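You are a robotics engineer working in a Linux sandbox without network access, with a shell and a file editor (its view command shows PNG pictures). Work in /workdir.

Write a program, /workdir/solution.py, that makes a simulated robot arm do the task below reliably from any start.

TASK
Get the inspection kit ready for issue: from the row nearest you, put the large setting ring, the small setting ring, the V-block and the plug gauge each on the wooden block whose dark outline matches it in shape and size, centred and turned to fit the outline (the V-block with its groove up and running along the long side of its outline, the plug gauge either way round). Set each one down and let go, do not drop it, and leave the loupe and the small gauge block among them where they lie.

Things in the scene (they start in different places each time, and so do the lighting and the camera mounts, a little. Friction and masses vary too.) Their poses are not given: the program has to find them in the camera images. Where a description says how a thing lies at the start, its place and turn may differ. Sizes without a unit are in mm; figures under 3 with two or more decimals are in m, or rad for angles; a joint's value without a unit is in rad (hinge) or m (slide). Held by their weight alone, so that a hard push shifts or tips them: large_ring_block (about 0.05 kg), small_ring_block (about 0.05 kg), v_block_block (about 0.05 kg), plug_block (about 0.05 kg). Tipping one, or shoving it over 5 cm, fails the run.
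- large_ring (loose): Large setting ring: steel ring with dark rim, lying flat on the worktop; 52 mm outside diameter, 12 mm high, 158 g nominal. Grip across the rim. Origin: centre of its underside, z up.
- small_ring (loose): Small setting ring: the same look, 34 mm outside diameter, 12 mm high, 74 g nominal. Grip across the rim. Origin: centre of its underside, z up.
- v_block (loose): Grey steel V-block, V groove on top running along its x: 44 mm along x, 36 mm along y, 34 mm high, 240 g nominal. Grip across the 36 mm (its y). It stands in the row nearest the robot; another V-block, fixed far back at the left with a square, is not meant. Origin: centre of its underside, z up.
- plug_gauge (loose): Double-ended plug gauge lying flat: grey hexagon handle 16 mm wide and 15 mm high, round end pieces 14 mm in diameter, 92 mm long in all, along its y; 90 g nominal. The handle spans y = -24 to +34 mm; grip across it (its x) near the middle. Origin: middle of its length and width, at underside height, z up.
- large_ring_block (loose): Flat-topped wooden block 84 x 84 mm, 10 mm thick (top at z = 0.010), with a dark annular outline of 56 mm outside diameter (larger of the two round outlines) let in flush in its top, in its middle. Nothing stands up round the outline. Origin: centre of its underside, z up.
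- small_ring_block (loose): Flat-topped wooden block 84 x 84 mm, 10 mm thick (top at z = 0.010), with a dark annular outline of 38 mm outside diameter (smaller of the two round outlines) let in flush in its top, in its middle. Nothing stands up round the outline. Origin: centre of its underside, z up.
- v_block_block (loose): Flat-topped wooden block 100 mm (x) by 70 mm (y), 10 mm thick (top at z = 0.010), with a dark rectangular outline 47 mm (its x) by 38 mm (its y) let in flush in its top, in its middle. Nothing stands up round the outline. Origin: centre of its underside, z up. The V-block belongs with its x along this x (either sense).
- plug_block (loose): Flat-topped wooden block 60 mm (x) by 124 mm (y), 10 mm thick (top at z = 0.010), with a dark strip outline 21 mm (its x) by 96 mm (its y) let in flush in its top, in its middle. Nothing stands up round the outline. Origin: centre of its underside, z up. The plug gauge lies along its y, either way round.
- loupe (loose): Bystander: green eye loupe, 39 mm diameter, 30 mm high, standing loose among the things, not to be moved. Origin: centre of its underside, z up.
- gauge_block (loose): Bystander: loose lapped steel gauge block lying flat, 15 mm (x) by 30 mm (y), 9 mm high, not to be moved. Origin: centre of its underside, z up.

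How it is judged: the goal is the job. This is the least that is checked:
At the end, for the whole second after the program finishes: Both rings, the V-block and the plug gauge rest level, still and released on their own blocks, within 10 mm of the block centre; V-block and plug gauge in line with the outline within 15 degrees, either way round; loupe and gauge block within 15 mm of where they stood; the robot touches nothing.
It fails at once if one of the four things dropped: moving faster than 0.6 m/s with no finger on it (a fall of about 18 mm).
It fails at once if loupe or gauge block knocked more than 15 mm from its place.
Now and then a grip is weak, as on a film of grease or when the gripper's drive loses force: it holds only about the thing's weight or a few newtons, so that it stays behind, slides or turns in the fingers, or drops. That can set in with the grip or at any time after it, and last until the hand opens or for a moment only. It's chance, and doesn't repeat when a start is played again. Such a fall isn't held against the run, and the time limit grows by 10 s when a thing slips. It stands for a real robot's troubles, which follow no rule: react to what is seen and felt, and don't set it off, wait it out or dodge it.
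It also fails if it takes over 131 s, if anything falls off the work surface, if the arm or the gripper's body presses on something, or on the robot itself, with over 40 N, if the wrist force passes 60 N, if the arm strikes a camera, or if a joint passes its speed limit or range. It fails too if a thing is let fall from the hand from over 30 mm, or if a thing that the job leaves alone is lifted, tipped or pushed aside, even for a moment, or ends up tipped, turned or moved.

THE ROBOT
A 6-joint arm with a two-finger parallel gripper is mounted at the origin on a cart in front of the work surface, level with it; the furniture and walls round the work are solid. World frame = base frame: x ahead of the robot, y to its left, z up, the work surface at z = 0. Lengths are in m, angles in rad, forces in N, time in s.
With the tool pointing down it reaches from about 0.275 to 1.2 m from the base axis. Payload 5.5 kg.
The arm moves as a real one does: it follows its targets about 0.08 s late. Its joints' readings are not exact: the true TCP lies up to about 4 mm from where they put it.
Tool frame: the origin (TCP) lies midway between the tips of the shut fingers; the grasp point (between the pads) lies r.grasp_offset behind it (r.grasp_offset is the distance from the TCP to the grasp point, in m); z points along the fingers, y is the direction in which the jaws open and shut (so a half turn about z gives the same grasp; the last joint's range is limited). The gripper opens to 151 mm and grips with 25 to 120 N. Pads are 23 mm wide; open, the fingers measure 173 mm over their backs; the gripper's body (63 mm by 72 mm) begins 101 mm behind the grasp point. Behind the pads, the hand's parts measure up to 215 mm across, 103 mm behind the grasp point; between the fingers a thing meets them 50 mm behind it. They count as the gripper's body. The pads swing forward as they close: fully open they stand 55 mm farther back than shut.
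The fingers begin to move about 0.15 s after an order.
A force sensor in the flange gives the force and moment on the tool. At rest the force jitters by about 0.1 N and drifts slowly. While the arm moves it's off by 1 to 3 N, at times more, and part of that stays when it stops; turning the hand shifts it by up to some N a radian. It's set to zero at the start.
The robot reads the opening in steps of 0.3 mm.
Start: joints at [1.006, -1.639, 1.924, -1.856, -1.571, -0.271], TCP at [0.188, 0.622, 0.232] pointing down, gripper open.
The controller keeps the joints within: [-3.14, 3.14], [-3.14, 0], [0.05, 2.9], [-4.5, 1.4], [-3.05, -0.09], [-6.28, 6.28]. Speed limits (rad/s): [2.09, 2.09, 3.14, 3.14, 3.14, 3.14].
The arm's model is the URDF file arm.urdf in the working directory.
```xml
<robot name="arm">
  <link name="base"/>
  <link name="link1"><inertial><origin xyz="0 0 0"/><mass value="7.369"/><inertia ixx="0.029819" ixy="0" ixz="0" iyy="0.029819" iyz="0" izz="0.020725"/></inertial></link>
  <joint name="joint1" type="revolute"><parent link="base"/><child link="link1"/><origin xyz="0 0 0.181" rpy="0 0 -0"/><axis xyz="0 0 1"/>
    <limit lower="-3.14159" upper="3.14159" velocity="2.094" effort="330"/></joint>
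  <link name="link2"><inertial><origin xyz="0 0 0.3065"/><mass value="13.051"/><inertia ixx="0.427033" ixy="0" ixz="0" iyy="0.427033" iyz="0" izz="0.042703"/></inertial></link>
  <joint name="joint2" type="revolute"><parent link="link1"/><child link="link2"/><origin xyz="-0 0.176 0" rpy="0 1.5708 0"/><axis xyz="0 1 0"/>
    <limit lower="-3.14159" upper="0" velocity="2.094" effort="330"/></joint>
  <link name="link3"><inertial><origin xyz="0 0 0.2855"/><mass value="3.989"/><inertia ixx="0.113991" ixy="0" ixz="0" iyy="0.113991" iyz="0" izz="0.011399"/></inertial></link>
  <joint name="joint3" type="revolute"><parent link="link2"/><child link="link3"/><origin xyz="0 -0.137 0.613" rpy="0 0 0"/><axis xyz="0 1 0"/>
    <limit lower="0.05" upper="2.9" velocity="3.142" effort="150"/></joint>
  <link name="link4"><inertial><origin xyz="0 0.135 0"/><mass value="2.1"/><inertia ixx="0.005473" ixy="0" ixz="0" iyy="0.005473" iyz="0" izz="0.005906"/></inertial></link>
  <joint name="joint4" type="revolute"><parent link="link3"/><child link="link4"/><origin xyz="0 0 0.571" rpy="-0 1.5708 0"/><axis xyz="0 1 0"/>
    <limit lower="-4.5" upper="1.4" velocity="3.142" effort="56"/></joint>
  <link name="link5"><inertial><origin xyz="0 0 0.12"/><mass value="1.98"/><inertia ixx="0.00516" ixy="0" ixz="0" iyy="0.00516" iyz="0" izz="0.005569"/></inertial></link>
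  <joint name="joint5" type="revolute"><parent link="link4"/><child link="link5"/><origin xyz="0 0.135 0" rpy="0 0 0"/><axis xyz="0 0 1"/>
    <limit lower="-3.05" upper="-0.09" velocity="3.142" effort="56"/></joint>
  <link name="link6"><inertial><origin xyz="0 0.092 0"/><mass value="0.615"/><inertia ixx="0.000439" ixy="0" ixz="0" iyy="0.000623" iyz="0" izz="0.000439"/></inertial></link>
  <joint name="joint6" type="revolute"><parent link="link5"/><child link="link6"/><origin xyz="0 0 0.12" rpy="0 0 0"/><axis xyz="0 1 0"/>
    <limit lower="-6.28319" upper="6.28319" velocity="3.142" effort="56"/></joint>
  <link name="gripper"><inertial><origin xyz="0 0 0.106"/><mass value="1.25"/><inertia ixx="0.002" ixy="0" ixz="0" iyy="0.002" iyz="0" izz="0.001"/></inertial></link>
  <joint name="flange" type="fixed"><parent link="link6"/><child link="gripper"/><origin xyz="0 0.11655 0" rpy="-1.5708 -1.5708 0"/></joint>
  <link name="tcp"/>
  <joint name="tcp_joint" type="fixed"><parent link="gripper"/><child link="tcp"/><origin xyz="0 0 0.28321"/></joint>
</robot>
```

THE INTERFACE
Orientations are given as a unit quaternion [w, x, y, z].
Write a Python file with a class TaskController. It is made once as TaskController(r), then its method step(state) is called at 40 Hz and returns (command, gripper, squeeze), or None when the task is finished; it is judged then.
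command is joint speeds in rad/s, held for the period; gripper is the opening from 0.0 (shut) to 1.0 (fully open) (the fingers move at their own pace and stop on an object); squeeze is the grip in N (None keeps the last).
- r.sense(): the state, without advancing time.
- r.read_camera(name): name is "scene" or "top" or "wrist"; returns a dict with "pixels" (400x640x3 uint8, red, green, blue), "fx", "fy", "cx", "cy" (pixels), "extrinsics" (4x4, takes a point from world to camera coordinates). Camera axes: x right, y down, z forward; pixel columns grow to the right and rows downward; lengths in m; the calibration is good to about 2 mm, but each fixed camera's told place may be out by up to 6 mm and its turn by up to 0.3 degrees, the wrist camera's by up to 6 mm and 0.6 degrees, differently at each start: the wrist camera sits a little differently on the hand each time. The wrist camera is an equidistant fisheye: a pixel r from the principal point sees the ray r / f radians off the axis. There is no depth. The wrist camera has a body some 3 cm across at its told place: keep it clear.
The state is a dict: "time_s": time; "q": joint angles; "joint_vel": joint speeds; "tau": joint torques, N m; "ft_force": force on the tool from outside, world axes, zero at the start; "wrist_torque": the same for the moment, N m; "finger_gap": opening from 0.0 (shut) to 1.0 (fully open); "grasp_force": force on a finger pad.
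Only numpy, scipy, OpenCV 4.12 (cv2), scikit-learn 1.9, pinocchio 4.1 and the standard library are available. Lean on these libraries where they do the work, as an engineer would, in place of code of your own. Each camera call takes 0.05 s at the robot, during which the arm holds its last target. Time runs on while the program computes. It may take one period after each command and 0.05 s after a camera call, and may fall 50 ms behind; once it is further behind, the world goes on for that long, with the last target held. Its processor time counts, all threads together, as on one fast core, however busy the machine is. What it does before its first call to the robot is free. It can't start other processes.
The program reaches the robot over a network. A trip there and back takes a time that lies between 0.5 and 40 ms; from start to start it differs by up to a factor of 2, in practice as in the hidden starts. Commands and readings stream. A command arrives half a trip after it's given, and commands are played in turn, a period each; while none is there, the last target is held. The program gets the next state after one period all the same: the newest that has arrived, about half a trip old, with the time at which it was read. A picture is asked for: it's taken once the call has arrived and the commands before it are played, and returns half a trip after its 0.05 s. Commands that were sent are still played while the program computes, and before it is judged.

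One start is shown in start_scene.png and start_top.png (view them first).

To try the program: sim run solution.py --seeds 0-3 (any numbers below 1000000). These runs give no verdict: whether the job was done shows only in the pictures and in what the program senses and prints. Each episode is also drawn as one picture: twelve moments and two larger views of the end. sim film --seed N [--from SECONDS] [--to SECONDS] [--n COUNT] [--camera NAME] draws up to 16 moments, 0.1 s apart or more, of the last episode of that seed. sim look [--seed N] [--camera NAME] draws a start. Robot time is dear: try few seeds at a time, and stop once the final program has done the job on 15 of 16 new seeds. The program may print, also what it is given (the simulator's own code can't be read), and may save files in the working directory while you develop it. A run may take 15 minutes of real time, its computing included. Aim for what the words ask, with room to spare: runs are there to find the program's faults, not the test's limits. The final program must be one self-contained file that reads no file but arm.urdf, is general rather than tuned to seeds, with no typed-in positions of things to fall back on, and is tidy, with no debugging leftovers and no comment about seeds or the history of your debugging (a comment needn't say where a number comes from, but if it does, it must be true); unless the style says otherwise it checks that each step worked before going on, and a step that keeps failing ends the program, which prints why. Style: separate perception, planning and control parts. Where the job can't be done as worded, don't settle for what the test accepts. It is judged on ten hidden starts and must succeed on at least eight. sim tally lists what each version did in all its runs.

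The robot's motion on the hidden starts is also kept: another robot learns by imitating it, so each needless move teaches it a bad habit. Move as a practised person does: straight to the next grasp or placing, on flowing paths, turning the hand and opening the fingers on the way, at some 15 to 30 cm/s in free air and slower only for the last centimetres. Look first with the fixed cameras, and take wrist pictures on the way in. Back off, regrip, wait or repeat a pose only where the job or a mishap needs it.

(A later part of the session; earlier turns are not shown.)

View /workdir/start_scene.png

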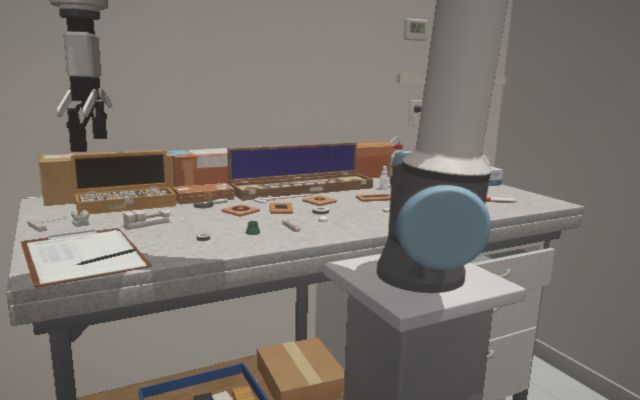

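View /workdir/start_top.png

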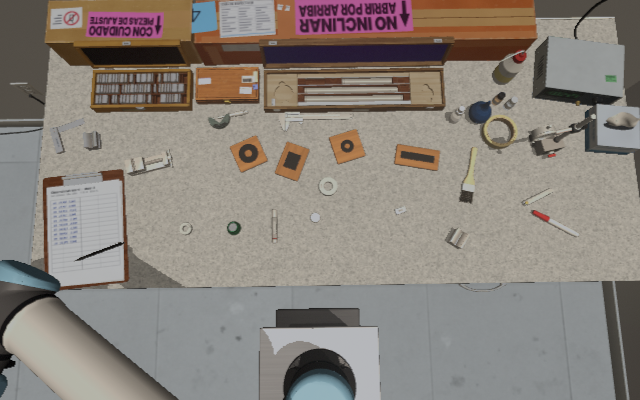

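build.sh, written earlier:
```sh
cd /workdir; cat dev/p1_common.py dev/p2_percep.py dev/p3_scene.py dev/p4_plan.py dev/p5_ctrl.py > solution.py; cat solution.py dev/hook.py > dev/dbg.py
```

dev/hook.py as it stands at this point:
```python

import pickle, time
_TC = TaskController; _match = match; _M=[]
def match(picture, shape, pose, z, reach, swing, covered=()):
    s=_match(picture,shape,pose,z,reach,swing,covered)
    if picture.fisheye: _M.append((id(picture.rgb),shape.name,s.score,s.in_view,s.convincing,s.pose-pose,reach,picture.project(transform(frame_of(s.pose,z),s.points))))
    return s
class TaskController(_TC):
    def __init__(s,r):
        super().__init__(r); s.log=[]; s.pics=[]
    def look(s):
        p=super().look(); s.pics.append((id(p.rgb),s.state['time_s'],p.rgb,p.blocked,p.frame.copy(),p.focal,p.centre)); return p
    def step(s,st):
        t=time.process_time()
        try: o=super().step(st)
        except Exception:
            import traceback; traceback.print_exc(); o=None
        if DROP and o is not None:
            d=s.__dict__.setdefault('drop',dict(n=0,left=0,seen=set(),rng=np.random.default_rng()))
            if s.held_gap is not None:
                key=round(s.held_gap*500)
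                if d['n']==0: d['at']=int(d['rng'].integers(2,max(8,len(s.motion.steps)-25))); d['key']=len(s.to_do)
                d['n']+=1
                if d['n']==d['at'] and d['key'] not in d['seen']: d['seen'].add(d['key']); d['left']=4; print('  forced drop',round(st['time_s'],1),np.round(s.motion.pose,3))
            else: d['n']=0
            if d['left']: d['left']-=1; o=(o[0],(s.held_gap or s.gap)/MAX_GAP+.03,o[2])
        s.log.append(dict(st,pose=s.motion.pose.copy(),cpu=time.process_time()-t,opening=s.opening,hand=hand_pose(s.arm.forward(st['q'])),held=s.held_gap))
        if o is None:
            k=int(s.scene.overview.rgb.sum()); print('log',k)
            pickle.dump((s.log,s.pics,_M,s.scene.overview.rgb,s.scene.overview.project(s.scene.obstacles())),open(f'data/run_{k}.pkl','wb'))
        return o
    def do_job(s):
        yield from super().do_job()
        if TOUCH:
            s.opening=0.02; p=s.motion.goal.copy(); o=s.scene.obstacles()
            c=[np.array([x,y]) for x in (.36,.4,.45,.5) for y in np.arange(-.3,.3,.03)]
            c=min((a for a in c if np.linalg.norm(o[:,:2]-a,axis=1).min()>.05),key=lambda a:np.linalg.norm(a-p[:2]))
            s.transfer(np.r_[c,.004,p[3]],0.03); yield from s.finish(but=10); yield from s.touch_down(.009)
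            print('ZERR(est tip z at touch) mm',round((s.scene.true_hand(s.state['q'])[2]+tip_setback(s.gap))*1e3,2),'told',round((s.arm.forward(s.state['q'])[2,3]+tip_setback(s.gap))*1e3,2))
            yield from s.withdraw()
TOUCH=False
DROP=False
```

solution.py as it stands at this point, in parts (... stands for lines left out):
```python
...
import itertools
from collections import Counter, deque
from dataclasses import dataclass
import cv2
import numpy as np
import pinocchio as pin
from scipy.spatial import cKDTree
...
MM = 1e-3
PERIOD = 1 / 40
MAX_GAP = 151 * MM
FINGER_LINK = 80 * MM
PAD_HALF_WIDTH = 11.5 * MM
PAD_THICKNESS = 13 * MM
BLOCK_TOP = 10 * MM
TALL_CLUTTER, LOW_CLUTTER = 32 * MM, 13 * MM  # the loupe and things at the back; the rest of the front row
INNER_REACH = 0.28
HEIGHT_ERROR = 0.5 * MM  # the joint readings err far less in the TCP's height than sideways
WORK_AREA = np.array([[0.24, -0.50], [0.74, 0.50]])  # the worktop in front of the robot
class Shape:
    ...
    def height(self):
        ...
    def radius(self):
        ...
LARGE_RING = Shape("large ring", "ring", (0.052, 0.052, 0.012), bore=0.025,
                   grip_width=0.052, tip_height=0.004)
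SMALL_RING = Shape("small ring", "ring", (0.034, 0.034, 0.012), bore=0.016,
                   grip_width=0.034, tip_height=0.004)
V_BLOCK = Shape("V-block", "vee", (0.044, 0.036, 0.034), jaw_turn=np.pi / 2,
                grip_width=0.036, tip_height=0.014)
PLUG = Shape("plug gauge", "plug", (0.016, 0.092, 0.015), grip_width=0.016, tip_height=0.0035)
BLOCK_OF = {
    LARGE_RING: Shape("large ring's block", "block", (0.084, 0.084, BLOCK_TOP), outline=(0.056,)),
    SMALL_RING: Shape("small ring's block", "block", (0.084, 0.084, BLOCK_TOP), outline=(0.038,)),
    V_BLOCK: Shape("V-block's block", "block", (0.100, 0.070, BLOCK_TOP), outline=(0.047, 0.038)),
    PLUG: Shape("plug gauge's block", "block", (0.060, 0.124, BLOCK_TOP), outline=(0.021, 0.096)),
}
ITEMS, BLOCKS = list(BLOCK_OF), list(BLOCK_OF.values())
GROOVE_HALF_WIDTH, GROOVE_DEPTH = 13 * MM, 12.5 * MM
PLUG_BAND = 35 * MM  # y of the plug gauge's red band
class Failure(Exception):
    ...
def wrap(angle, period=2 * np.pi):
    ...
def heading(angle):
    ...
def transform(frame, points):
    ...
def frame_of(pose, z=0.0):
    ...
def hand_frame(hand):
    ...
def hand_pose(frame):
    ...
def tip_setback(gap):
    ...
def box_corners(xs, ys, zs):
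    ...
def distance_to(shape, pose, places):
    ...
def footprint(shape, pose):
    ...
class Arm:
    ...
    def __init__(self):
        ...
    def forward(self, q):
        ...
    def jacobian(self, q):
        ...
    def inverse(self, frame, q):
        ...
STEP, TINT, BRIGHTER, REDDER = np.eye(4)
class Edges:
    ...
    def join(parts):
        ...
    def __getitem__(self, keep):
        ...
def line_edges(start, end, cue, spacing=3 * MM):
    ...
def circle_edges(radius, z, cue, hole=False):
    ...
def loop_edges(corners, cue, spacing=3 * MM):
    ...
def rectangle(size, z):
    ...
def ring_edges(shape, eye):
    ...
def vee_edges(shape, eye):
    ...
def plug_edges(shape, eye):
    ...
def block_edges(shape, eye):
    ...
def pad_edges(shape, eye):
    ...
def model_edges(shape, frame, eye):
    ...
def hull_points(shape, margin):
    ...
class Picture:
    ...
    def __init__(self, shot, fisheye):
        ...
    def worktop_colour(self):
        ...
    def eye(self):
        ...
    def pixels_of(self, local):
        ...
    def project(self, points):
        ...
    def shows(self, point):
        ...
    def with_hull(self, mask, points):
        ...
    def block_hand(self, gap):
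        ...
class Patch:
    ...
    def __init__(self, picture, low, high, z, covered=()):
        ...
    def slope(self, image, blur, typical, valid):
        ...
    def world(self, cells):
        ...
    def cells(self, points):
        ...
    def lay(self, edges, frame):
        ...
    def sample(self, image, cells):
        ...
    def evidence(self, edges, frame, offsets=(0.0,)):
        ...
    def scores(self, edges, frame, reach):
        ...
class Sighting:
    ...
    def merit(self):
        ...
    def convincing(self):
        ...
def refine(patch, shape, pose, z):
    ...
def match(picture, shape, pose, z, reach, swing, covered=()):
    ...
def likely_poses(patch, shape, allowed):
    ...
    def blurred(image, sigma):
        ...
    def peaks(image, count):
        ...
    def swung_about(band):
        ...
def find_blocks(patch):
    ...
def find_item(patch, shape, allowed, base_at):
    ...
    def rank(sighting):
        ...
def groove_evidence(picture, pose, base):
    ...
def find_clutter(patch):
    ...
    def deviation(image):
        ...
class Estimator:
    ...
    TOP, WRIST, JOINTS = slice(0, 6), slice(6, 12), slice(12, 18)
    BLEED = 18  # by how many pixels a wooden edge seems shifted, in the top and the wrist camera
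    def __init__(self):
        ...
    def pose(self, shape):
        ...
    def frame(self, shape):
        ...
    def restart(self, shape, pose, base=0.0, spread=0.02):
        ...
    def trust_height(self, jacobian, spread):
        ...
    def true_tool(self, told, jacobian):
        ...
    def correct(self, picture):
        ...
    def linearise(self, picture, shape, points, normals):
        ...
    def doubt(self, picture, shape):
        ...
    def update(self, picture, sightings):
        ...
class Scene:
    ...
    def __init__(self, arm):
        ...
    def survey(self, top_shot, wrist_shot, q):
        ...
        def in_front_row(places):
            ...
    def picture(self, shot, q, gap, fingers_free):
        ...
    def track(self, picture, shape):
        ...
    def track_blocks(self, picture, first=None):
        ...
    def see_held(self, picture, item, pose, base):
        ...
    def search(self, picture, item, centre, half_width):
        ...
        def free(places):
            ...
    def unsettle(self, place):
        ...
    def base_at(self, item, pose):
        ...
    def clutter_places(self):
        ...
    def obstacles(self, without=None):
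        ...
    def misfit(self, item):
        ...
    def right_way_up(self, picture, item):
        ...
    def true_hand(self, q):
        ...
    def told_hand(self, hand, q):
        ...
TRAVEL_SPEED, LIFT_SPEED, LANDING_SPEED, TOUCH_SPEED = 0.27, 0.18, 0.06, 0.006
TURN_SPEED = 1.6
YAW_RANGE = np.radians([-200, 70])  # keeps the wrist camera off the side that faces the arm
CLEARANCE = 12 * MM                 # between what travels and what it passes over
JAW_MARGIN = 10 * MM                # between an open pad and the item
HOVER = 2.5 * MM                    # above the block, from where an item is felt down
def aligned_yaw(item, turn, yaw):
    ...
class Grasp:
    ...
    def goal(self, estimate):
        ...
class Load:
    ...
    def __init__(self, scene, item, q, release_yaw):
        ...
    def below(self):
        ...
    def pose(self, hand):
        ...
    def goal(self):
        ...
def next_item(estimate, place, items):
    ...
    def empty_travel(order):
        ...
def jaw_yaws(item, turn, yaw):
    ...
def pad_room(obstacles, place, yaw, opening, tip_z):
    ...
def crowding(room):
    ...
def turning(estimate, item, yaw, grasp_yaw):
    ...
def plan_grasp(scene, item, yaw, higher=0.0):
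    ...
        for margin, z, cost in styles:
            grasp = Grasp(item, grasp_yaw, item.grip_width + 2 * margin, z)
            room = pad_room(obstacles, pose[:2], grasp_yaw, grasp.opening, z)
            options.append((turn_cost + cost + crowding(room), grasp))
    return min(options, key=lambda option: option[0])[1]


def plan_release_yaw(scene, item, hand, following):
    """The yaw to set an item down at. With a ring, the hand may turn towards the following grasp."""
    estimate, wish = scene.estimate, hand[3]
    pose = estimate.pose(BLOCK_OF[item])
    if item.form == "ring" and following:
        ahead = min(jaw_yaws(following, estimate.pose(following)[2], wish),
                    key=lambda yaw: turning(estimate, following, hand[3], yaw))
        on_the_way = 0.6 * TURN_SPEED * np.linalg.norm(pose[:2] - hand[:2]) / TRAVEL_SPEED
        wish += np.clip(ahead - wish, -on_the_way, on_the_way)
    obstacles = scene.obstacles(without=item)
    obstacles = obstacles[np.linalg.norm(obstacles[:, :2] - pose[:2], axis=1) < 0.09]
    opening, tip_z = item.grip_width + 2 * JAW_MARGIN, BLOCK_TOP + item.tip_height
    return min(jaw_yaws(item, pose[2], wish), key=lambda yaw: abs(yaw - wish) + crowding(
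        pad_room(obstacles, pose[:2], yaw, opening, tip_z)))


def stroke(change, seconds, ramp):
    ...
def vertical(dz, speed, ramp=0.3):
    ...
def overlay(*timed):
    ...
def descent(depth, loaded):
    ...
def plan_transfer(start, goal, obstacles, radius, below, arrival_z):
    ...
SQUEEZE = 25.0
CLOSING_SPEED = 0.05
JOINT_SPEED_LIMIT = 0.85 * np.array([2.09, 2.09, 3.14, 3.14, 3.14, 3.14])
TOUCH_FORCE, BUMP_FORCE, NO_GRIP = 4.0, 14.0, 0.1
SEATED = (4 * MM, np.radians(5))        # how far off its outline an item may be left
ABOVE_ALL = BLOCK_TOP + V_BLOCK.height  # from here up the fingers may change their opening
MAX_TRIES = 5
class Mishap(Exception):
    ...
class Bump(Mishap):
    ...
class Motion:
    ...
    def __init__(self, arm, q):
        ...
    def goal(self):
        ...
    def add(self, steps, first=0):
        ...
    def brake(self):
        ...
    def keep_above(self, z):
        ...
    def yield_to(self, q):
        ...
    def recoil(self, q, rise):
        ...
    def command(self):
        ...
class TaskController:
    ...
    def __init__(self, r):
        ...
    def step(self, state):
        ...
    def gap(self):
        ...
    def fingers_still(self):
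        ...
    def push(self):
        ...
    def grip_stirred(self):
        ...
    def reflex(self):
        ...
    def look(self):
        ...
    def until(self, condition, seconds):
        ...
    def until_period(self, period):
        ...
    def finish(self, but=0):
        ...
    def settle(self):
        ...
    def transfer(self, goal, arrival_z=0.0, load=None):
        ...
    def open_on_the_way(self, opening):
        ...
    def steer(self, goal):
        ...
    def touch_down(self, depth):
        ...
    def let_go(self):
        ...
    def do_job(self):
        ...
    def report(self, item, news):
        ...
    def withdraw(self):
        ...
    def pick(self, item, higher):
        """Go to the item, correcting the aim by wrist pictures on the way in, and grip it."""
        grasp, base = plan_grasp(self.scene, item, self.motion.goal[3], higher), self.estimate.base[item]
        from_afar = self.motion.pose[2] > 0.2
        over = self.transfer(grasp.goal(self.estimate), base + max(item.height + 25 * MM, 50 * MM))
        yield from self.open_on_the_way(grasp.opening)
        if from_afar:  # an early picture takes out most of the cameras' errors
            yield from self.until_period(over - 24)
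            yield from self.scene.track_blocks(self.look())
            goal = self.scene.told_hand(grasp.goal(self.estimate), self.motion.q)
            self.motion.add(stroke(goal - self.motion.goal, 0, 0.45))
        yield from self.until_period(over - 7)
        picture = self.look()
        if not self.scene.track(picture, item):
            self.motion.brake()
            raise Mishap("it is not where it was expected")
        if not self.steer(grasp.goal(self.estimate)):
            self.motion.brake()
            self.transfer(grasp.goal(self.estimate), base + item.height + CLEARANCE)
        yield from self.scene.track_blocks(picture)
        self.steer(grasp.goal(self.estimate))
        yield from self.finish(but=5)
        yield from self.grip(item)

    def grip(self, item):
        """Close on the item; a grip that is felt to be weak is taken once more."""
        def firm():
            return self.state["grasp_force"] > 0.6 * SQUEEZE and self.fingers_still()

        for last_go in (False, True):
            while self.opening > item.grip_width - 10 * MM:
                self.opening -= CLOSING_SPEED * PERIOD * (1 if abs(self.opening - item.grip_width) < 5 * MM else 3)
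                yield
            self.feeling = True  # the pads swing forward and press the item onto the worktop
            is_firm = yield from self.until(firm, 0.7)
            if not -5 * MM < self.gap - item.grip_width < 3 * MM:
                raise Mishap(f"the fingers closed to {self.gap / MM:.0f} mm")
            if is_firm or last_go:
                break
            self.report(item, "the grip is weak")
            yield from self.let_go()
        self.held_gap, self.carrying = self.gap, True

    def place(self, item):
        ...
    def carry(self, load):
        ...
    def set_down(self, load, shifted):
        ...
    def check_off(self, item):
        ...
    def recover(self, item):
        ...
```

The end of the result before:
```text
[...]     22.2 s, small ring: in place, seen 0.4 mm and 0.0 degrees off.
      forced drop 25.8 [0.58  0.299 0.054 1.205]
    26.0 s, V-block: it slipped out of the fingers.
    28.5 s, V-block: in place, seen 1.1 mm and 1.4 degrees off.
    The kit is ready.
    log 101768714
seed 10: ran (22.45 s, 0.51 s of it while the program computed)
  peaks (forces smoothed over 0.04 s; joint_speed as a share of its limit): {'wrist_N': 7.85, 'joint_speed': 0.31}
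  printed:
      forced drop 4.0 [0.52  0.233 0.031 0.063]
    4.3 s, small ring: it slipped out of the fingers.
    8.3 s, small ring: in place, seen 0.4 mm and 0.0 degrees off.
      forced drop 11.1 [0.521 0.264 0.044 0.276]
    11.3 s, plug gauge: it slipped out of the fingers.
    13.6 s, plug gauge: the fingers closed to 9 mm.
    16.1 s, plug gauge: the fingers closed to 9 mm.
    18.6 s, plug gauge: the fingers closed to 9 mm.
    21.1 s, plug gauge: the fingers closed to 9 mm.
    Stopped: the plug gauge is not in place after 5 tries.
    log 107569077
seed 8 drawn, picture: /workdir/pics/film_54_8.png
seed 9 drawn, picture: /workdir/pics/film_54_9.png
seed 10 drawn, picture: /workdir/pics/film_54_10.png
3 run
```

```bash
cd /workdir; python3 dev/show.py 107569077 | tail -32; python3 - <<'E'
import pickle,numpy as np
log=pickle.load(open(f'data/run_107569077.pkl','rb'))[0]
for l in log[::3]:
    if 12.6<l['time_s']<13.7: print(f"{l['time_s']:.3f}",np.round(l['pose'][:3]*1e3,1),np.round(l['ft_force'],1),round(l['finger_gap']*151,1),round(l['grasp_force'],1))
E
```

View /workdir/m.png

```text
     plug gauge's block   0.86 0.93 True [0.5 1.3 1.5] 17
9 12.57
     fingertips           0.89 1.00 True [-0.1 -0.3 -0.5] 12
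     plug gauge           0.50 1.00 True [-0.1  0.2  0.1] 13
     plug gauge's block   0.86 0.90 True [-0.2  0.1 -0. ] 4
10 14.67
     fingertips           0.68 1.00 False [0.5 0.1 0.2] 12
     plug gauge           0.52 1.00 True [-1.2 -0.5  0.3] 8
     plug gauge           0.53 1.00 True [ 0.1 -0.6  0.1] 13
     plug gauge's block   0.86 0.93 True [0.8 0.5 0.6] 17
11 15.07
     fingertips           0.90 1.00 True [ 0.1 -0.4 -0.8] 12
     plug gauge           0.52 1.00 True [-0.1  0.4  0.1] 13
     plug gauge's block   0.85 0.90 True [-0.  -0.1  0. ] 4
12 17.18
     fingertips           0.69 1.00 False [0.4 0.2 0.2] 12
     plug gauge           0.50 1.00 True [-1.2 -0.4  0.4] 8
     plug gauge           0.53 1.00 True [ 0.2 -0.6  0.2] 13
     plug gauge's block   0.86 0.93 True [0.8 0.4 0.2] 17
13 17.58
     fingertips           0.88 1.00 True [-0.  -0.4 -0.7] 12
     plug gauge           0.51 1.00 True [-0.   0.4  0.1] 13
     plug gauge's block   0.85 0.90 True [-0.1 -0.1 -0. ] 4
14 19.68
     fingertips           0.70 1.00 False [0.2 0.2 0.1] 12
     plug gauge           0.52 1.00 True [2.1 0.1 1.1] 8
     plug gauge           0.52 1.00 True [-0. -0. -0.] 13
     plug gauge's block   0.86 0.93 True [0.8 0.5 0.2] 17
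15 20.09
     fingertips           0.89 1.00 True [-0.2 -0.3 -0.9] 12
     plug gauge           0.51 1.00 True [-0.2  0.3 -0.1] 13
     plug gauge's block   0.85 0.90 True [-0.1 -0.1 -0. ] 4
12.642 [534.5 291.1  56. ] [-0.6 -1.2 -2.4] 35.8 0.0
12.717 [533.8 292.8  40.2] [ 0.6 -0.5  2.9] 35.8 0.0
12.792 [533.7 293.   29.4] [ 1.4  0.  -0.3] 35.8 0.0
12.867 [533.7 293.   23.3] [ 0.8 -1.4 -1.9] 35.8 0.0
12.942 [533.7 293.   18.6] [ 0.7 -1.  -0.6] 35.8 0.0
13.017 [533.7 293.   14.6] [ 0.4 -0.7 -0.2] 35.8 0.0
13.092 [533.7 293.   12.3] [-0.3 -0.4 -0.1] 35.8 0.0
13.167 [533.7 293.   11.7] [ 0.  -0.6 -0.3] 35.8 0.0
13.242 [533.7 293.   11.7] [ 0.1 -1.   0.7] 35.8 0.0
13.317 [533.7 293.   11.7] [ 0.2 -1.4  0.8] 26.4 0.0
13.392 [533.7 293.   11.7] [-0.1 -1.1  0.4] 16.5 0.0
13.467 [533.7 293.   11.7] [ 0.1 -1.1  0.3] 12.6 0.1
13.542 [533.7 293.   11.7] [-0.8 -1.3  4.5] 8.9 22.4
13.617 [533.7 293.   11.7] [-1.2 -0.9  4.4] 8.9 22.4
13.692 [533.7 293.   11.7] [-1.2 -1.   4.4] 8.9 22.4
```

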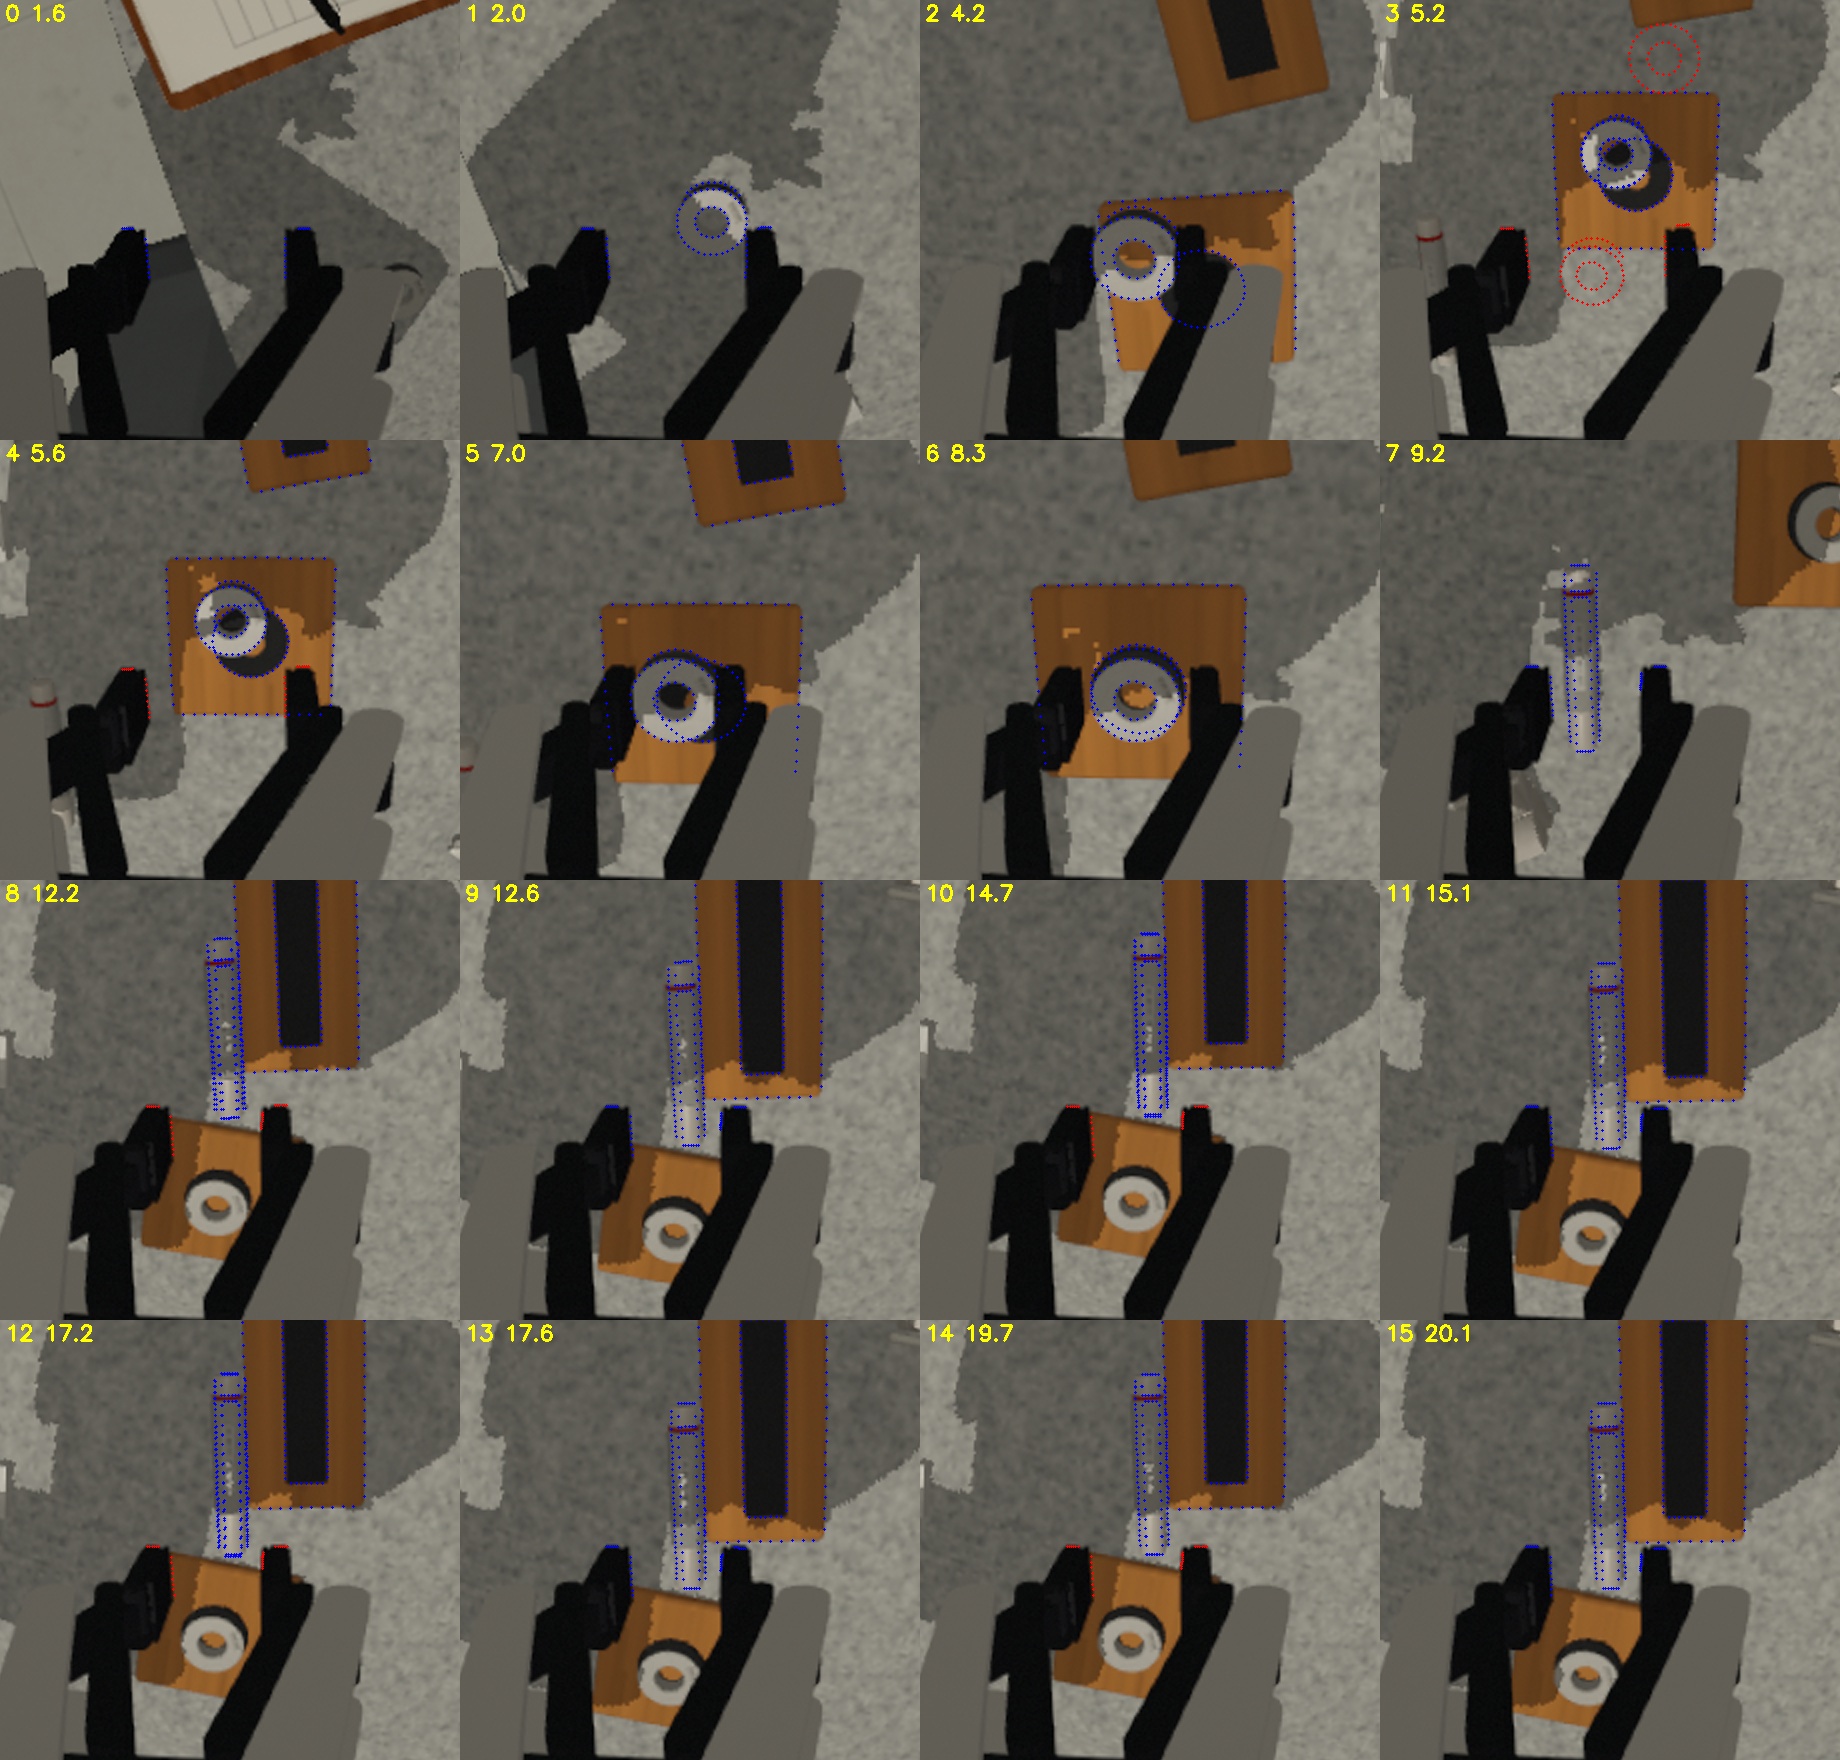

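```bash
cd /workdir; python3 - <<'E'
s=open('dev/p4_plan.py').read()
s=s.replace('''def plan_release_yaw''','''def plan_drag(scene, grasp):
    """For an item so hemmed in that the pads only reach its top: the shortest slide into the clear."""
    item = grasp.item
    pose, base = scene.estimate.pose(item), scene.estimate.base[item]
    if grasp.tip_z < base + 0.7 * item.height:
        return None
    obstacles = scene.obstacles(without=item)
    obstacles = obstacles[np.linalg.norm(obstacles[:, :2] - pose[:2], axis=1) < 0.13]

    def room(shift):
        return distance_to(item, pose + np.r_[shift, 0], obstacles[:, :2]).min(initial=1.0)

    least = min(room(np.zeros(2)) - MM, 4 * MM)
    for length, direction in itertools.product(np.arange(15, 60, 10) * MM, grasp.yaw + np.arange(8) * np.pi / 4):
        shift = length * heading(direction)
        if (pad_room(obstacles, pose[:2] + shift, grasp.yaw, grasp.opening, item.tip_height) > 5 * MM
                and all(room(share * shift) > least for share in (0.25, 0.5, 0.75, 1))):
            return shift
    return None


def plan_release_yaw''')
open('dev/p4_plan.py','w').write(s)
s=open('dev/p5_ctrl.py').read()
s=s.replace('''        yield from self.finish(but=5)
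        yield from self.grip(item)
''','''        shift = plan_drag(self.scene, grasp)
        yield from self.finish(but=5)
        if shift is not None:
            yield from self.drag(item, shift)
            raise Mishap("it was hemmed in, and has been slid clear")
        yield from self.grip(item)

    def close_on(self, item):
        """Close gently. Returns whether a firm grip is felt."""
        while self.opening > item.grip_width - 10 * MM:
            self.opening -= CLOSING_SPEED * PERIOD * (1 if abs(self.opening - item.grip_width) < 5 * MM else 3)
            yield
        self.feeling = True  # the pads swing forward and press the item onto the worktop
        return (yield from self.until(lambda: self.state["grasp_force"] > 0.6 * SQUEEZE and self.fingers_still(), 0.7))

    def drag(self, item, shift):
        yield from self.close_on(item)
        self.motion.add(stroke(np.r_[shift, 0, 0], np.linalg.norm(shift) / LANDING_SPEED, 0.3))
        self.estimate.restart(item, self.estimate.pose(item) + np.r_[shift, 0])
        yield from self.settle()
        yield from self.let_go()
''')
a=s.index("        def firm():"); b=s.index("            if not -5 * MM")
s=s[:a]+'''        for last_go in (False, True):
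            is_firm = yield from self.close_on(item)
'''+s[b:]
open('dev/p5_ctrl.py','w').write(s)
E
sh dev/build.sh; awk 'length>120{print FILENAME": "FNR": "$0}' solution.py
python3 - <<'E'
s=open('/workdir/dev/dbg.py').read().replace("DROP=False","DROP=True")
s=s.replace("if d['n']==d['at'] and d['key'] not in d['seen']:","if s.gap<.02 and s.motion.pose[1]>.262 and d['key'] not in d['seen']:")
open('/workdir/dev/drop.py','w').write(s)
E
sim run dev/drop.py --seeds 10; python3 dev/show.py >/dev/null
```

```text
seed 10: ran (27.44 s, 0.14 s of it while the program computed)
  peaks (forces smoothed over 0.04 s; joint_speed as a share of its limit): {'wrist_N': 8.93, 'joint_speed': 0.31}
  printed:
    5.2 s, small ring: in place, seen 0.4 mm and 0.0 degrees off.
      forced drop 8.0 [0.521 0.264 0.044 0.276]
    8.2 s, plug gauge: it slipped out of the fingers.
    11.6 s, plug gauge: it was hemmed in, and has been slid clear.
    15.7 s, plug gauge: in place, seen 0.7 mm and 0.0 degrees off.
    21.2 s, V-block: in place, seen 0.6 mm and 0.1 degrees off.
    25.2 s, large ring: in place, seen 0.4 mm and 0.0 degrees off.
    The kit is ready.
    log 107569077
seed 10 drawn, picture: /workdir/pics/film_55_10.png
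1 run
```

```bash
cd /workdir; sed -n 1,75p solution.py; sed -n '/^class Picture/,/^class Sighting/p;/^def likely_poses/,/^def find_blocks/p;/^class Estimator/,/def pose/p;/^class Scene/,/^TRAVEL_SPEED/p' solution.py; python3 - <<'E'
import ast,re,collections
s=open('solution.py').read(); c=collections.Counter(re.findall(r'[A-Za-z_]\w*',s))
t=ast.parse(s)
print([n.name for n in ast.walk(t) if isinstance(n,(ast.FunctionDef,ast.ClassDef)) and c[n.name]<2],[n.id for n in ast.walk(t) if isinstance(n,ast.Name) and c[n.id]<2 and isinstance(n.ctx,ast.Store)])
E
```

```text
"""Put two setting rings, a V-block and a plug gauge on their outlined wooden blocks.

Perception  matches edge models of the things to the pictures. One Kalman filter holds
            their poses together with the errors of the cameras and the joint readings.
Planning    chooses the order, the hand's turn and the travel heights.
Control     blends strokes into flowing paths, checks each step and recovers from slips.

Lengths are in m and angles in rad. A thing's pose is (x, y, turn); the hand's is
(x, y, z, yaw), pointing down, with yaw the direction in which the jaws move.
"""
import itertools
from collections import Counter, deque
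from dataclasses import dataclass

import cv2
import numpy as np
import pinocchio as pin
from scipy.spatial import cKDTree

cv2.setNumThreads(1)

# ======================================================================================
# What is known beforehand
# ======================================================================================

MM = 1e-3
PERIOD = 1 / 40
MAX_GAP = 151 * MM
FINGER_LINK = 80 * MM
PAD_HALF_WIDTH = 11.5 * MM
PAD_THICKNESS = 13 * MM
BLOCK_TOP = 10 * MM
TALL_CLUTTER, LOW_CLUTTER = 32 * MM, 13 * MM  # the loupe and things at the back; the rest of the front row
INNER_REACH = 0.28
HEIGHT_ERROR = 0.5 * MM  # the joint readings err far less in the TCP's height than sideways
WORK_AREA = np.array([[0.24, -0.50], [0.74, 0.50]])  # the worktop in front of the robot


@dataclass(frozen=True)
class Shape:
    """Size of a thing along its own x, y and z, and how it is handled."""
    name: str
    form: str               # "ring", "vee", "plug", "block" or "pads"
    size: tuple
    bore: float = 0.0       # ring: inside diameter
    outline: tuple = ()     # block: (diameter,) or (x, y) of the dark outline
    jaw_turn: float = 0.0   # direction of the jaws from the thing's x
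    grip_width: float = 0.0
    tip_height: float = 0.0  # of the fingertips above its underside when gripped

    @property
    def height(self):
        return self.size[2]

    @property
    def radius(self):
        return self.size[0] / 2 if self.form == "ring" else np.hypot(*self.size[:2]) / 2


LARGE_RING = Shape("large ring", "ring", (0.052, 0.052, 0.012), bore=0.025,
                   grip_width=0.052, tip_height=0.004)
SMALL_RING = Shape("small ring", "ring", (0.034, 0.034, 0.012), bore=0.016,
                   grip_width=0.034, tip_height=0.004)
V_BLOCK = Shape("V-block", "vee", (0.044, 0.036, 0.034), jaw_turn=np.pi / 2,
                grip_width=0.036, tip_height=0.014)
PLUG = Shape("plug gauge", "plug", (0.016, 0.092, 0.015), grip_width=0.016, tip_height=0.0035)
BLOCK_OF = {
    LARGE_RING: Shape("large ring's block", "block", (0.084, 0.084, BLOCK_TOP), outline=(0.056,)),
    SMALL_RING: Shape("small ring's block", "block", (0.084, 0.084, BLOCK_TOP), outline=(0.038,)),
    V_BLOCK: Shape("V-block's block", "block", (0.100, 0.070, BLOCK_TOP), outline=(0.047, 0.038)),
    PLUG: Shape("plug gauge's block", "block", (0.060, 0.124, BLOCK_TOP), outline=(0.021, 0.096)),
}
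ITEMS, BLOCKS = list(BLOCK_OF), list(BLOCK_OF.values())
GROOVE_HALF_WIDTH, GROOVE_DEPTH = 13 * MM, 12.5 * MM
PLUG_BAND = 35 * MM  # y of the plug gauge's red band
class Picture:
    """A camera picture. Its frame is the told one until the filter corrects it."""

    def __init__(self, shot, fisheye):
        self.rgb = np.ascontiguousarray(shot["pixels"])
        self.focal = np.array([shot["fx"], shot["fy"]])
        self.centre = np.array([shot["cx"], shot["cy"]])
        self.fisheye = fisheye
        self.told = np.linalg.inv(shot["extrinsics"])
        self.frame = self.told
        self.told_tool = self.tool = self.jacobian = None  # set for wrist pictures
        self.blocked = np.zeros(self.rgb.shape[:2], np.uint8)
        self.gains = 150 / self.worktop_colour()

    def worktop_colour(self):
        x, y = np.meshgrid(*np.linspace(*WORK_AREA, 30).T)
        u, v = self.project(np.c_[x.ravel(), y.ravel(), 0 * x.ravel()]).astype(int).T
        inside = (u >= 0) & (u < self.rgb.shape[1]) & (v >= 0) & (v < self.rgb.shape[0])
        colours = self.rgb[v[inside], u[inside]].astype(np.float32) + 1
        lit = colours[colours[:, 2] >= np.median(colours[:, 2])]
        return np.median(lit / lit[:, 1:2], axis=0) * np.median(lit[:, 1])

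    @property
    def eye(self):
        return self.frame[:3, 3]

    def pixels_of(self, local):
        """Pixels of points given in the camera's frame."""
        if not self.fisheye:
            return local[..., :2] / local[..., 2:] * self.focal + self.centre
        off_axis = np.maximum(np.hypot(local[..., :1], local[..., 1:2]), 1e-9)
        return local[..., :2] * (np.arctan2(off_axis, local[..., 2:]) / off_axis) * self.focal + self.centre

    def project(self, points):
        return self.pixels_of(transform(np.linalg.inv(self.frame), points))

    def shows(self, point):
        u, v = np.round(self.project(point)).astype(int)
        return 0 <= v < self.rgb.shape[0] and 0 <= u < self.rgb.shape[1] and not self.blocked[v, u]

    def with_hull(self, mask, points):
        cv2.fillConvexPoly(mask, cv2.convexHull(np.round(self.project(points)).astype(np.int32)), 255)
        return mask

    def block_hand(self, gap):
        """Mark the pixels that the hand covers."""
        tip, half = -tip_setback(gap), gap / 2
        for side in (1, -1):
            pad = box_corners((-0.013, 0.013), side * np.array([half - 0.0015, half + 0.016]),
                              (tip + 0.002, tip - 0.038))
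            knuckle = box_corners((-0.018, 0.018), side * np.array([half + 0.004, half + 0.048]),
                                  (tip - 0.030, tip - 0.060))
            root = box_corners((-0.018, 0.022), side * np.array([0.002, 0.045]), (-0.14,))
            self.with_hull(self.blocked, transform(self.tool, pad))
            self.with_hull(self.blocked, transform(self.tool, np.vstack([knuckle, root])))
        self.with_hull(self.blocked, transform(self.tool, box_corners(
            (-0.02, 0.022), (-0.05, 0.05), (-0.13, -0.2))))


class Patch:
    """Part of a picture, resampled on a level plane, with the edge cues found in it.

    Cells are indexed [x, y] from the corner low.
    """

    def __init__(self, picture, low, high, z, covered=()):
        self.picture, self.low, self.z = picture, np.array(low), z
        middle = np.r_[(self.low + high) / 2, z]
        self.pixel = np.linalg.norm(picture.eye - middle) / picture.focal[0]
        self.cell = max(self.pixel / 2, 1 * MM)
        nx, ny = (np.ceil((high - self.low) / self.cell / 4).astype(int) + 1) * 4
        coarse = np.moveaxis(np.mgrid[1.5:nx:4, 1.5:ny:4], 0, -1)
        pixels = picture.project(self.world(coarse)).astype(np.float32)
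        pixels = cv2.resize(pixels, (ny, nx), interpolation=cv2.INTER_LINEAR)
        blocked = picture.blocked.copy()
        for points in covered:
            picture.with_hull(blocked, points)
        self.seen = cv2.remap(blocked, pixels, None, cv2.INTER_NEAREST, borderValue=255) == 0
        self.rgb = cv2.remap(picture.rgb, pixels, None, cv2.INTER_LINEAR) * picture.gains

        red, green, blue = cv2.split(self.rgb)
        near = np.ones((2 * round(2 * self.pixel / self.cell) + 1,) * 2, np.uint8)
        grey = np.maximum(blue - 0.6 * np.maximum(red - 1.15 * blue, 0), 0)  # dark on wood
        self.brightness = np.log(grey + 15)
        self.warmth = (red - 0.6 * green - 0.4 * blue) / (green + 20)
        self.wood = (red - blue) / (red + blue + 20) > 0.15
        self.plain = self.seen & (cv2.dilate((self.wood | (green < 25)).astype(np.uint8), near) == 0)
        # Steps between wood and a dark outline are left out, lest they be taken for an item's edge.
        beside_grey = np.clip((cv2.dilate(grey, near) / cv2.dilate(red + 1, near) - 0.33) / 0.15, 0, 1)
        bx, by = self.slope(self.brightness, 0.6, 0.05, self.seen * beside_grey)
        tx, ty = self.slope(self.warmth, 1.0, 0.005, self.plain)
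        tx, ty = np.where(self.plain, tx, bx), np.where(self.plain, ty, by)
        self.cues = cv2.merge([bx * bx - by * by, 2 * bx * by, tx * tx - ty * ty, 2 * tx * ty,
                               bx, by, *self.slope(red - blue, 0.6, 15.0, self.seen)])

    def slope(self, image, blur, typical, valid):
        """Gradient per camera pixel, levelling off towards 1 above a typical size."""
        zoom = self.pixel / self.cell
        image = cv2.GaussianBlur(image, (0, 0), blur * zoom)
        gx, gy = (cv2.Sobel(image, cv2.CV_32F, *order, scale=zoom / 8) for order in ((0, 1), (1, 0)))
        gain = valid / np.sqrt(gx * gx + gy * gy + np.float32(typical ** 2))
        return gx * gain, gy * gain

    def world(self, cells):
        return np.concatenate([self.low + cells * self.cell, np.full_like(cells[..., :1], self.z)], -1)

    def cells(self, points):
        """The cells in which the camera sees these world points."""
        eye = self.picture.eye
        flat = eye[:2] + (points[:, :2] - eye[:2]) * (eye[2] - self.z) / (eye[2] - points[:, 2:])
        return (flat - self.low) / self.cell

    def lay(self, edges, frame):
        """Cells, outward normals and cue weights of the edges of a thing at this frame."""
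        points = transform(frame, edges.points)
        at = self.cells(points)
        along = self.cells(points + MM * edges.tangents @ frame[:3, :3].T) - at
        along /= np.linalg.norm(along, axis=1, keepdims=True)
        nx, ny = along[:, 1], -along[:, 0]
        either_way = np.c_[nx * nx - ny * ny, 2 * nx * ny]
        basis = np.c_[either_way, either_way, -nx, -ny, -nx, -ny]
        return at, np.c_[nx, ny], (np.repeat(edges.cues, 2, axis=1) * basis).astype(np.float32)

    def sample(self, image, cells):
        cells = np.ascontiguousarray(cells[..., ::-1], np.float32)
        return cv2.remap(image, cells, None, cv2.INTER_LINEAR)

    def evidence(self, edges, frame, offsets=(0.0,)):
        """Evidence for each edge point, at these distances (in cells) outside it."""
        at, normals, weights = self.lay(edges, frame)
        probes = at[:, None] + np.array(offsets)[:, None] * normals[:, None]
        return np.einsum("nkc,nc->nk", self.sample(self.cues, probes), weights)

    def scores(self, edges, frame, reach):
        """Edge evidence for every shift of the thing by up to reach = (x, y) cells."""
        at, _, weights = self.lay(edges, frame)
        corners = np.round(at).astype(int) - reach
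        span = 2 * np.array(reach) + 1
        inside = np.all((corners >= 0) & (corners + span <= self.seen.shape), axis=1)
        total = np.zeros(span, np.float32)
        for (i, j), weight in zip(corners[inside], weights[inside]):
            total += self.cues[i:i + span[0], j:j + span[1]] @ weight
        return total / np.abs(edges.cues).sum()


@dataclass
class Sighting:
def likely_poses(patch, shape, allowed):
    """Where in a wide patch an item may be, among the places that allowed() accepts.

    Rings show by their circles, the V-block by its parallel edges, the plug gauge by its band.
    """
    def blurred(image, sigma):
        return cv2.GaussianBlur(image, (0, 0), sigma / patch.cell)

    def peaks(image, count):
        side = int(0.025 / patch.cell) | 1
        cells = np.argwhere((image == cv2.dilate(image, np.ones((side, side)))) & (image > 0))
        cells = cells[allowed(patch.world(cells.astype(float))[:, :2])]
        cells = cells[np.argsort(-image[tuple(cells.T)])[:count]]
        return zip(patch.world(cells.astype(float))[:, :2], map(tuple, cells))

    if shape.form == "ring":
        half = np.subtract(patch.seen.shape, 1) // 2
        frame = frame_of((*patch.world(half.astype(float))[:2], 0), patch.z - shape.height)
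        border = int(shape.radius / patch.cell) + 2
        circles = Edges.join(ring_edges(shape, np.array([0, 0, 1]))[:2])
        scores = np.pad(patch.scores(circles, frame, half - border), border)
        return [np.r_[place, 0] for place, _ in peaks(scores, 3)]
    if shape.form == "vee":
        grain = blurred((patch.cues[..., :2] + patch.cues[..., 2:4]) * patch.plain[..., None], 0.012)
        return [np.r_[place, (np.arctan2(*grain[cell][::-1]) + np.pi) / 2]
                for place, cell in peaks(np.linalg.norm(grain, axis=2), 8)]
    red, green, blue = cv2.split(patch.rgb)
    crimson = np.maximum(red - 2 * green + blue, 0) / (red + 30)  # about zero for greys and for wood
    spots = (blurred(crimson, 0.002) - blurred(crimson, 0.008)) * patch.seen * (red > 50)
    edges = model_edges(shape, np.eye(4), np.array([0, 0, 1]))

    def swung_about(band):
        poses = [np.r_[band - PLUG_BAND * heading(turn + np.pi / 2), turn] for turn in np.arange(0, 2 * np.pi, 0.07)]
        return max(poses, key=lambda pose: patch.evidence(edges, frame_of(pose, patch.z - shape.height)).sum())

    bands = list(peaks(spots, 3))
    return [swung_about(place) for place, cell in bands if spots[cell] > 0.5 * spots[bands[0][1]]]


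def find_blocks(patch):
class Estimator:
    """Iterated Kalman filter over the poses of the things and the errors of cameras and joints."""

    TOP, WRIST, JOINTS = slice(0, 6), slice(6, 12), slice(12, 18)
    BLEED = 18  # by how many pixels a wooden edge seems shifted, in the top and the wrist camera

    def __init__(self):
        self.slot = {shape: slice(20 + 3 * i, 23 + 3 * i) for i, shape in enumerate(BLOCKS + ITEMS)}
        spread = np.r_[[4 * MM] * 3, [0.004] * 3, [4 * MM] * 3, [0.007] * 3, [0.0015] * 6, [0.3] * 2,
                       np.ones(3 * len(self.slot))]
        self.mean, self.cov = np.zeros(len(spread)), np.diag(spread ** 2)
        self.base = dict.fromkeys(self.slot, 0.0)  # height of each thing's underside
        self.landmarks = set()  # things known to lie flat, by which the cameras may be corrected

    def pose(self, shape):
class Scene:
    """What is where. Methods that are generators pause between pieces of work, to keep pace."""

    def __init__(self, arm):
        self.arm, self.estimate = arm, Estimator()
        self.mount = self.overview = self.clutter = self.clutter_tops = None

    def survey(self, top_shot, wrist_shot, q):
        """Find everything in the top picture. The arm stands still at q."""
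        self.mount = np.linalg.inv(wrist_shot["extrinsics"] @ self.arm.forward(q))
        self.overview = Picture(top_shot, fisheye=False)
        patch = Patch(self.overview, *WORK_AREA, 12 * MM)
        found = find_blocks(patch)
        for shape in BLOCKS:
            if shape not in found or not found[shape].convincing:
                raise Failure(f"the {shape.name} is not to be seen")
        row_end = np.mean([s.pose[0] for s in found.values()]) - 0.03

        def in_front_row(places):
            room = np.min([distance_to(s.shape, s.pose, places) for s in found.values()], axis=0)
            in_row = (places[:, 0] > INNER_REACH) & (places[:, 0] < row_end)
            return in_row & (room > min(shape.size[:2]) / 2 + 5 * MM)

        for shape in (LARGE_RING, SMALL_RING, PLUG, V_BLOCK):  # the most distinctive first
            sighting = find_item(patch, shape, in_front_row, lambda *_: 0.0)
            if sighting is None:
                raise Failure(f"the {shape.name} is not to be seen")
            found[shape] = sighting
        points, loupe = find_clutter(patch)
        foreign = np.all([distance_to(s.shape, s.pose, points[:, :2]) > 5 * MM + 0.25 * s.shape.height
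                          for s in found.values()], axis=0)
        self.clutter = transform(np.linalg.inv(self.overview.frame), points[foreign])
        self.clutter_tops = np.where(loupe | (points[:, 0] > row_end), TALL_CLUTTER, LOW_CLUTTER)[foreign]
        for shape, sighting in found.items():
            self.estimate.restart(shape, sighting.pose)
        self.estimate.landmarks = set(found)
        self.estimate.update(self.overview, list(found.values()))
        for shape in (min(ITEMS, key=lambda s: found[s].pose[0]), max(BLOCKS, key=lambda s: found[s].pose[0])):
            above = self.arm.inverse(hand_frame(np.r_[found[shape].pose[:2], 0.05, 0]), q)
            self.estimate.trust_height(self.arm.jacobian(above), HEIGHT_ERROR)

    def picture(self, shot, q, gap, fingers_free):
        """Prepare a wrist picture. Fingertips that are still and empty fix the camera on the hand."""
        picture = Picture(shot, fisheye=True)
        picture.told_tool = picture.told @ np.linalg.inv(self.mount)
        picture.jacobian = self.arm.jacobian(q)
        self.estimate.correct(picture)
        if fingers_free:
            x, y, z, yaw = hand_pose(picture.tool)
            pads = Shape("fingertips", "pads", (gap + 2 * PAD_THICKNESS, 0.04, 0), grip_width=gap)
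            sighting = match(picture, pads, np.array([x, y, yaw]), z + tip_setback(gap), 12 * MM, 0)
            if sighting.convincing:
                self.estimate.update(picture, [sighting])
        picture.block_hand(gap)
        return picture

    def track(self, picture, shape):
        """Look for a thing where it is expected and update the estimate. Returns whether it was seen."""
        estimate, is_block = self.estimate, shape.form == "block"
        reach = np.clip(3 * estimate.doubt(picture, shape), (4 if is_block else 10) * MM, 25 * MM)
        swing = min(0.35, 3 * np.sqrt(estimate.cov[estimate.slot[shape], estimate.slot[shape]][2, 2]))
        covered = [transform(estimate.frame(item), hull_points(item, 3 * MM)) for item in ITEMS if is_block]
        sighting = match(picture, shape, estimate.pose(shape), estimate.base[shape], reach, swing, covered)
        if sighting.convincing and shape in estimate.landmarks:
            estimate.update(picture, [sighting])
        elif sighting.convincing:
            estimate.restart(shape, sighting.pose, sighting.base, 3 * MM)
        return sighting.convincing

    def track_blocks(self, picture, first=None):
        """Generator: track one given block, then the nearest empty ones in view."""
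        places = {block: self.estimate.frame(block)[:3, 3] for item, block in BLOCK_OF.items()
                  if block is not first and self.misfit(item)[0] > 10 * MM}
        ranges = {block: np.linalg.norm(place[:2] - picture.eye[:2]) for block, place in places.items()
                  if picture.shows(place)}
        others = sorted((block for block in ranges if ranges[block] < 1.4 * picture.eye[2]), key=ranges.get)
        for block in ([first] if first else []) + others[:2]:
            yield
            self.track(picture, block)

    def see_held(self, picture, item, pose, base):
        """How far towards the camera a held item seems to be from its expected pose; None if unseen."""
        sighting = match(picture, item, pose, base, 10 * MM, 0)
        self.estimate.restart(item, sighting.pose if sighting.convincing else pose, base)
        return (sighting.pose[:2] - pose[:2]) @ picture.tool[:2, 0] if sighting.convincing else None

    def search(self, picture, item, centre, half_width):
        """Look for a lost item about a place. Returns whether it was found."""
        clutter = cKDTree(self.clutter_places())

        def free(places):
            room = [distance_to(other, self.estimate.pose(other), places) for other in ITEMS if other is not item]
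            return np.min(room + [clutter.query(places)[0]], axis=0) > 4 * MM

        self.estimate.correct(picture)
        low, high = np.clip([centre - half_width, centre + half_width], *WORK_AREA)
        sighting = find_item(Patch(picture, low, high, item.height + BLOCK_TOP / 2), item, free, self.base_at)
        if sighting:
            self.estimate.restart(item, sighting.pose, self.base_at(item, sighting.pose), 3 * MM)
            self.track(picture, item)
        return sighting is not None

    def unsettle(self, place):
        """Something fell here: things close by may have been shifted. Returns them."""
        near = [shape for shape in BLOCKS + ITEMS if distance_to(shape, self.estimate.pose(shape), place) < 0.05]
        for shape in near:
            self.estimate.restart(shape, self.estimate.pose(shape), self.estimate.base[shape], 4 * MM)
        return near

    def base_at(self, item, pose):
        """Height of an item's underside: on a block, leaning on one, or on the worktop."""
        poses = [(block, self.estimate.pose(block)) for block in BLOCKS]
        if any(distance_to(*block, pose[:2]) < 0 for block in poses):
            return BLOCK_TOP
        leaning = any(distance_to(*block, footprint(item, pose)).min() < -3 * MM for block in poses)
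        return BLOCK_TOP / 2 if leaning else 0.0

    def clutter_places(self):
        self.estimate.correct(self.overview)
        return transform(self.overview.frame, self.clutter)[:, :2]

    def obstacles(self, without=None):
        """Points (x, y, top) of everything that stands on the worktop."""
        parts = [(self.clutter_places(), self.clutter_tops)]
        parts += [(footprint(shape, self.estimate.pose(shape)), self.estimate.base[shape] + shape.height)
                  for shape in BLOCKS + ITEMS if shape is not without]
        return np.vstack([np.c_[places, np.full(len(places), top)] for places, top in parts])

    def misfit(self, item):
        """Distance and angle by which an item is off its outline."""
        off = self.estimate.pose(item) - self.estimate.pose(BLOCK_OF[item])
        return np.linalg.norm(off[:2]), 0.0 if item.form == "ring" else abs(wrap(off[2], np.pi))

    def right_way_up(self, picture, item):
        if item is not V_BLOCK:
            return True
        return groove_evidence(picture, self.estimate.pose(item), self.estimate.base[item]) > 0

    def true_hand(self, q):
        """The hand's pose when the joints read q."""
        return hand_pose(self.estimate.true_tool(self.arm.forward(q), self.arm.jacobian(q)))

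    def told_hand(self, hand, q):
        """The pose to order so that the hand comes to this one; q is any nearby configuration."""
        error = self.true_hand(self.arm.inverse(hand_frame(hand), q)) - hand
        return hand - np.r_[error[:3], wrap(error[3])]


# ======================================================================================
# Planning
# ======================================================================================

TRAVEL_SPEED, LIFT_SPEED, LANDING_SPEED, TOUCH_SPEED = 0.27, 0.18, 0.06, 0.006
['TaskController', '__getitem__'] []
```

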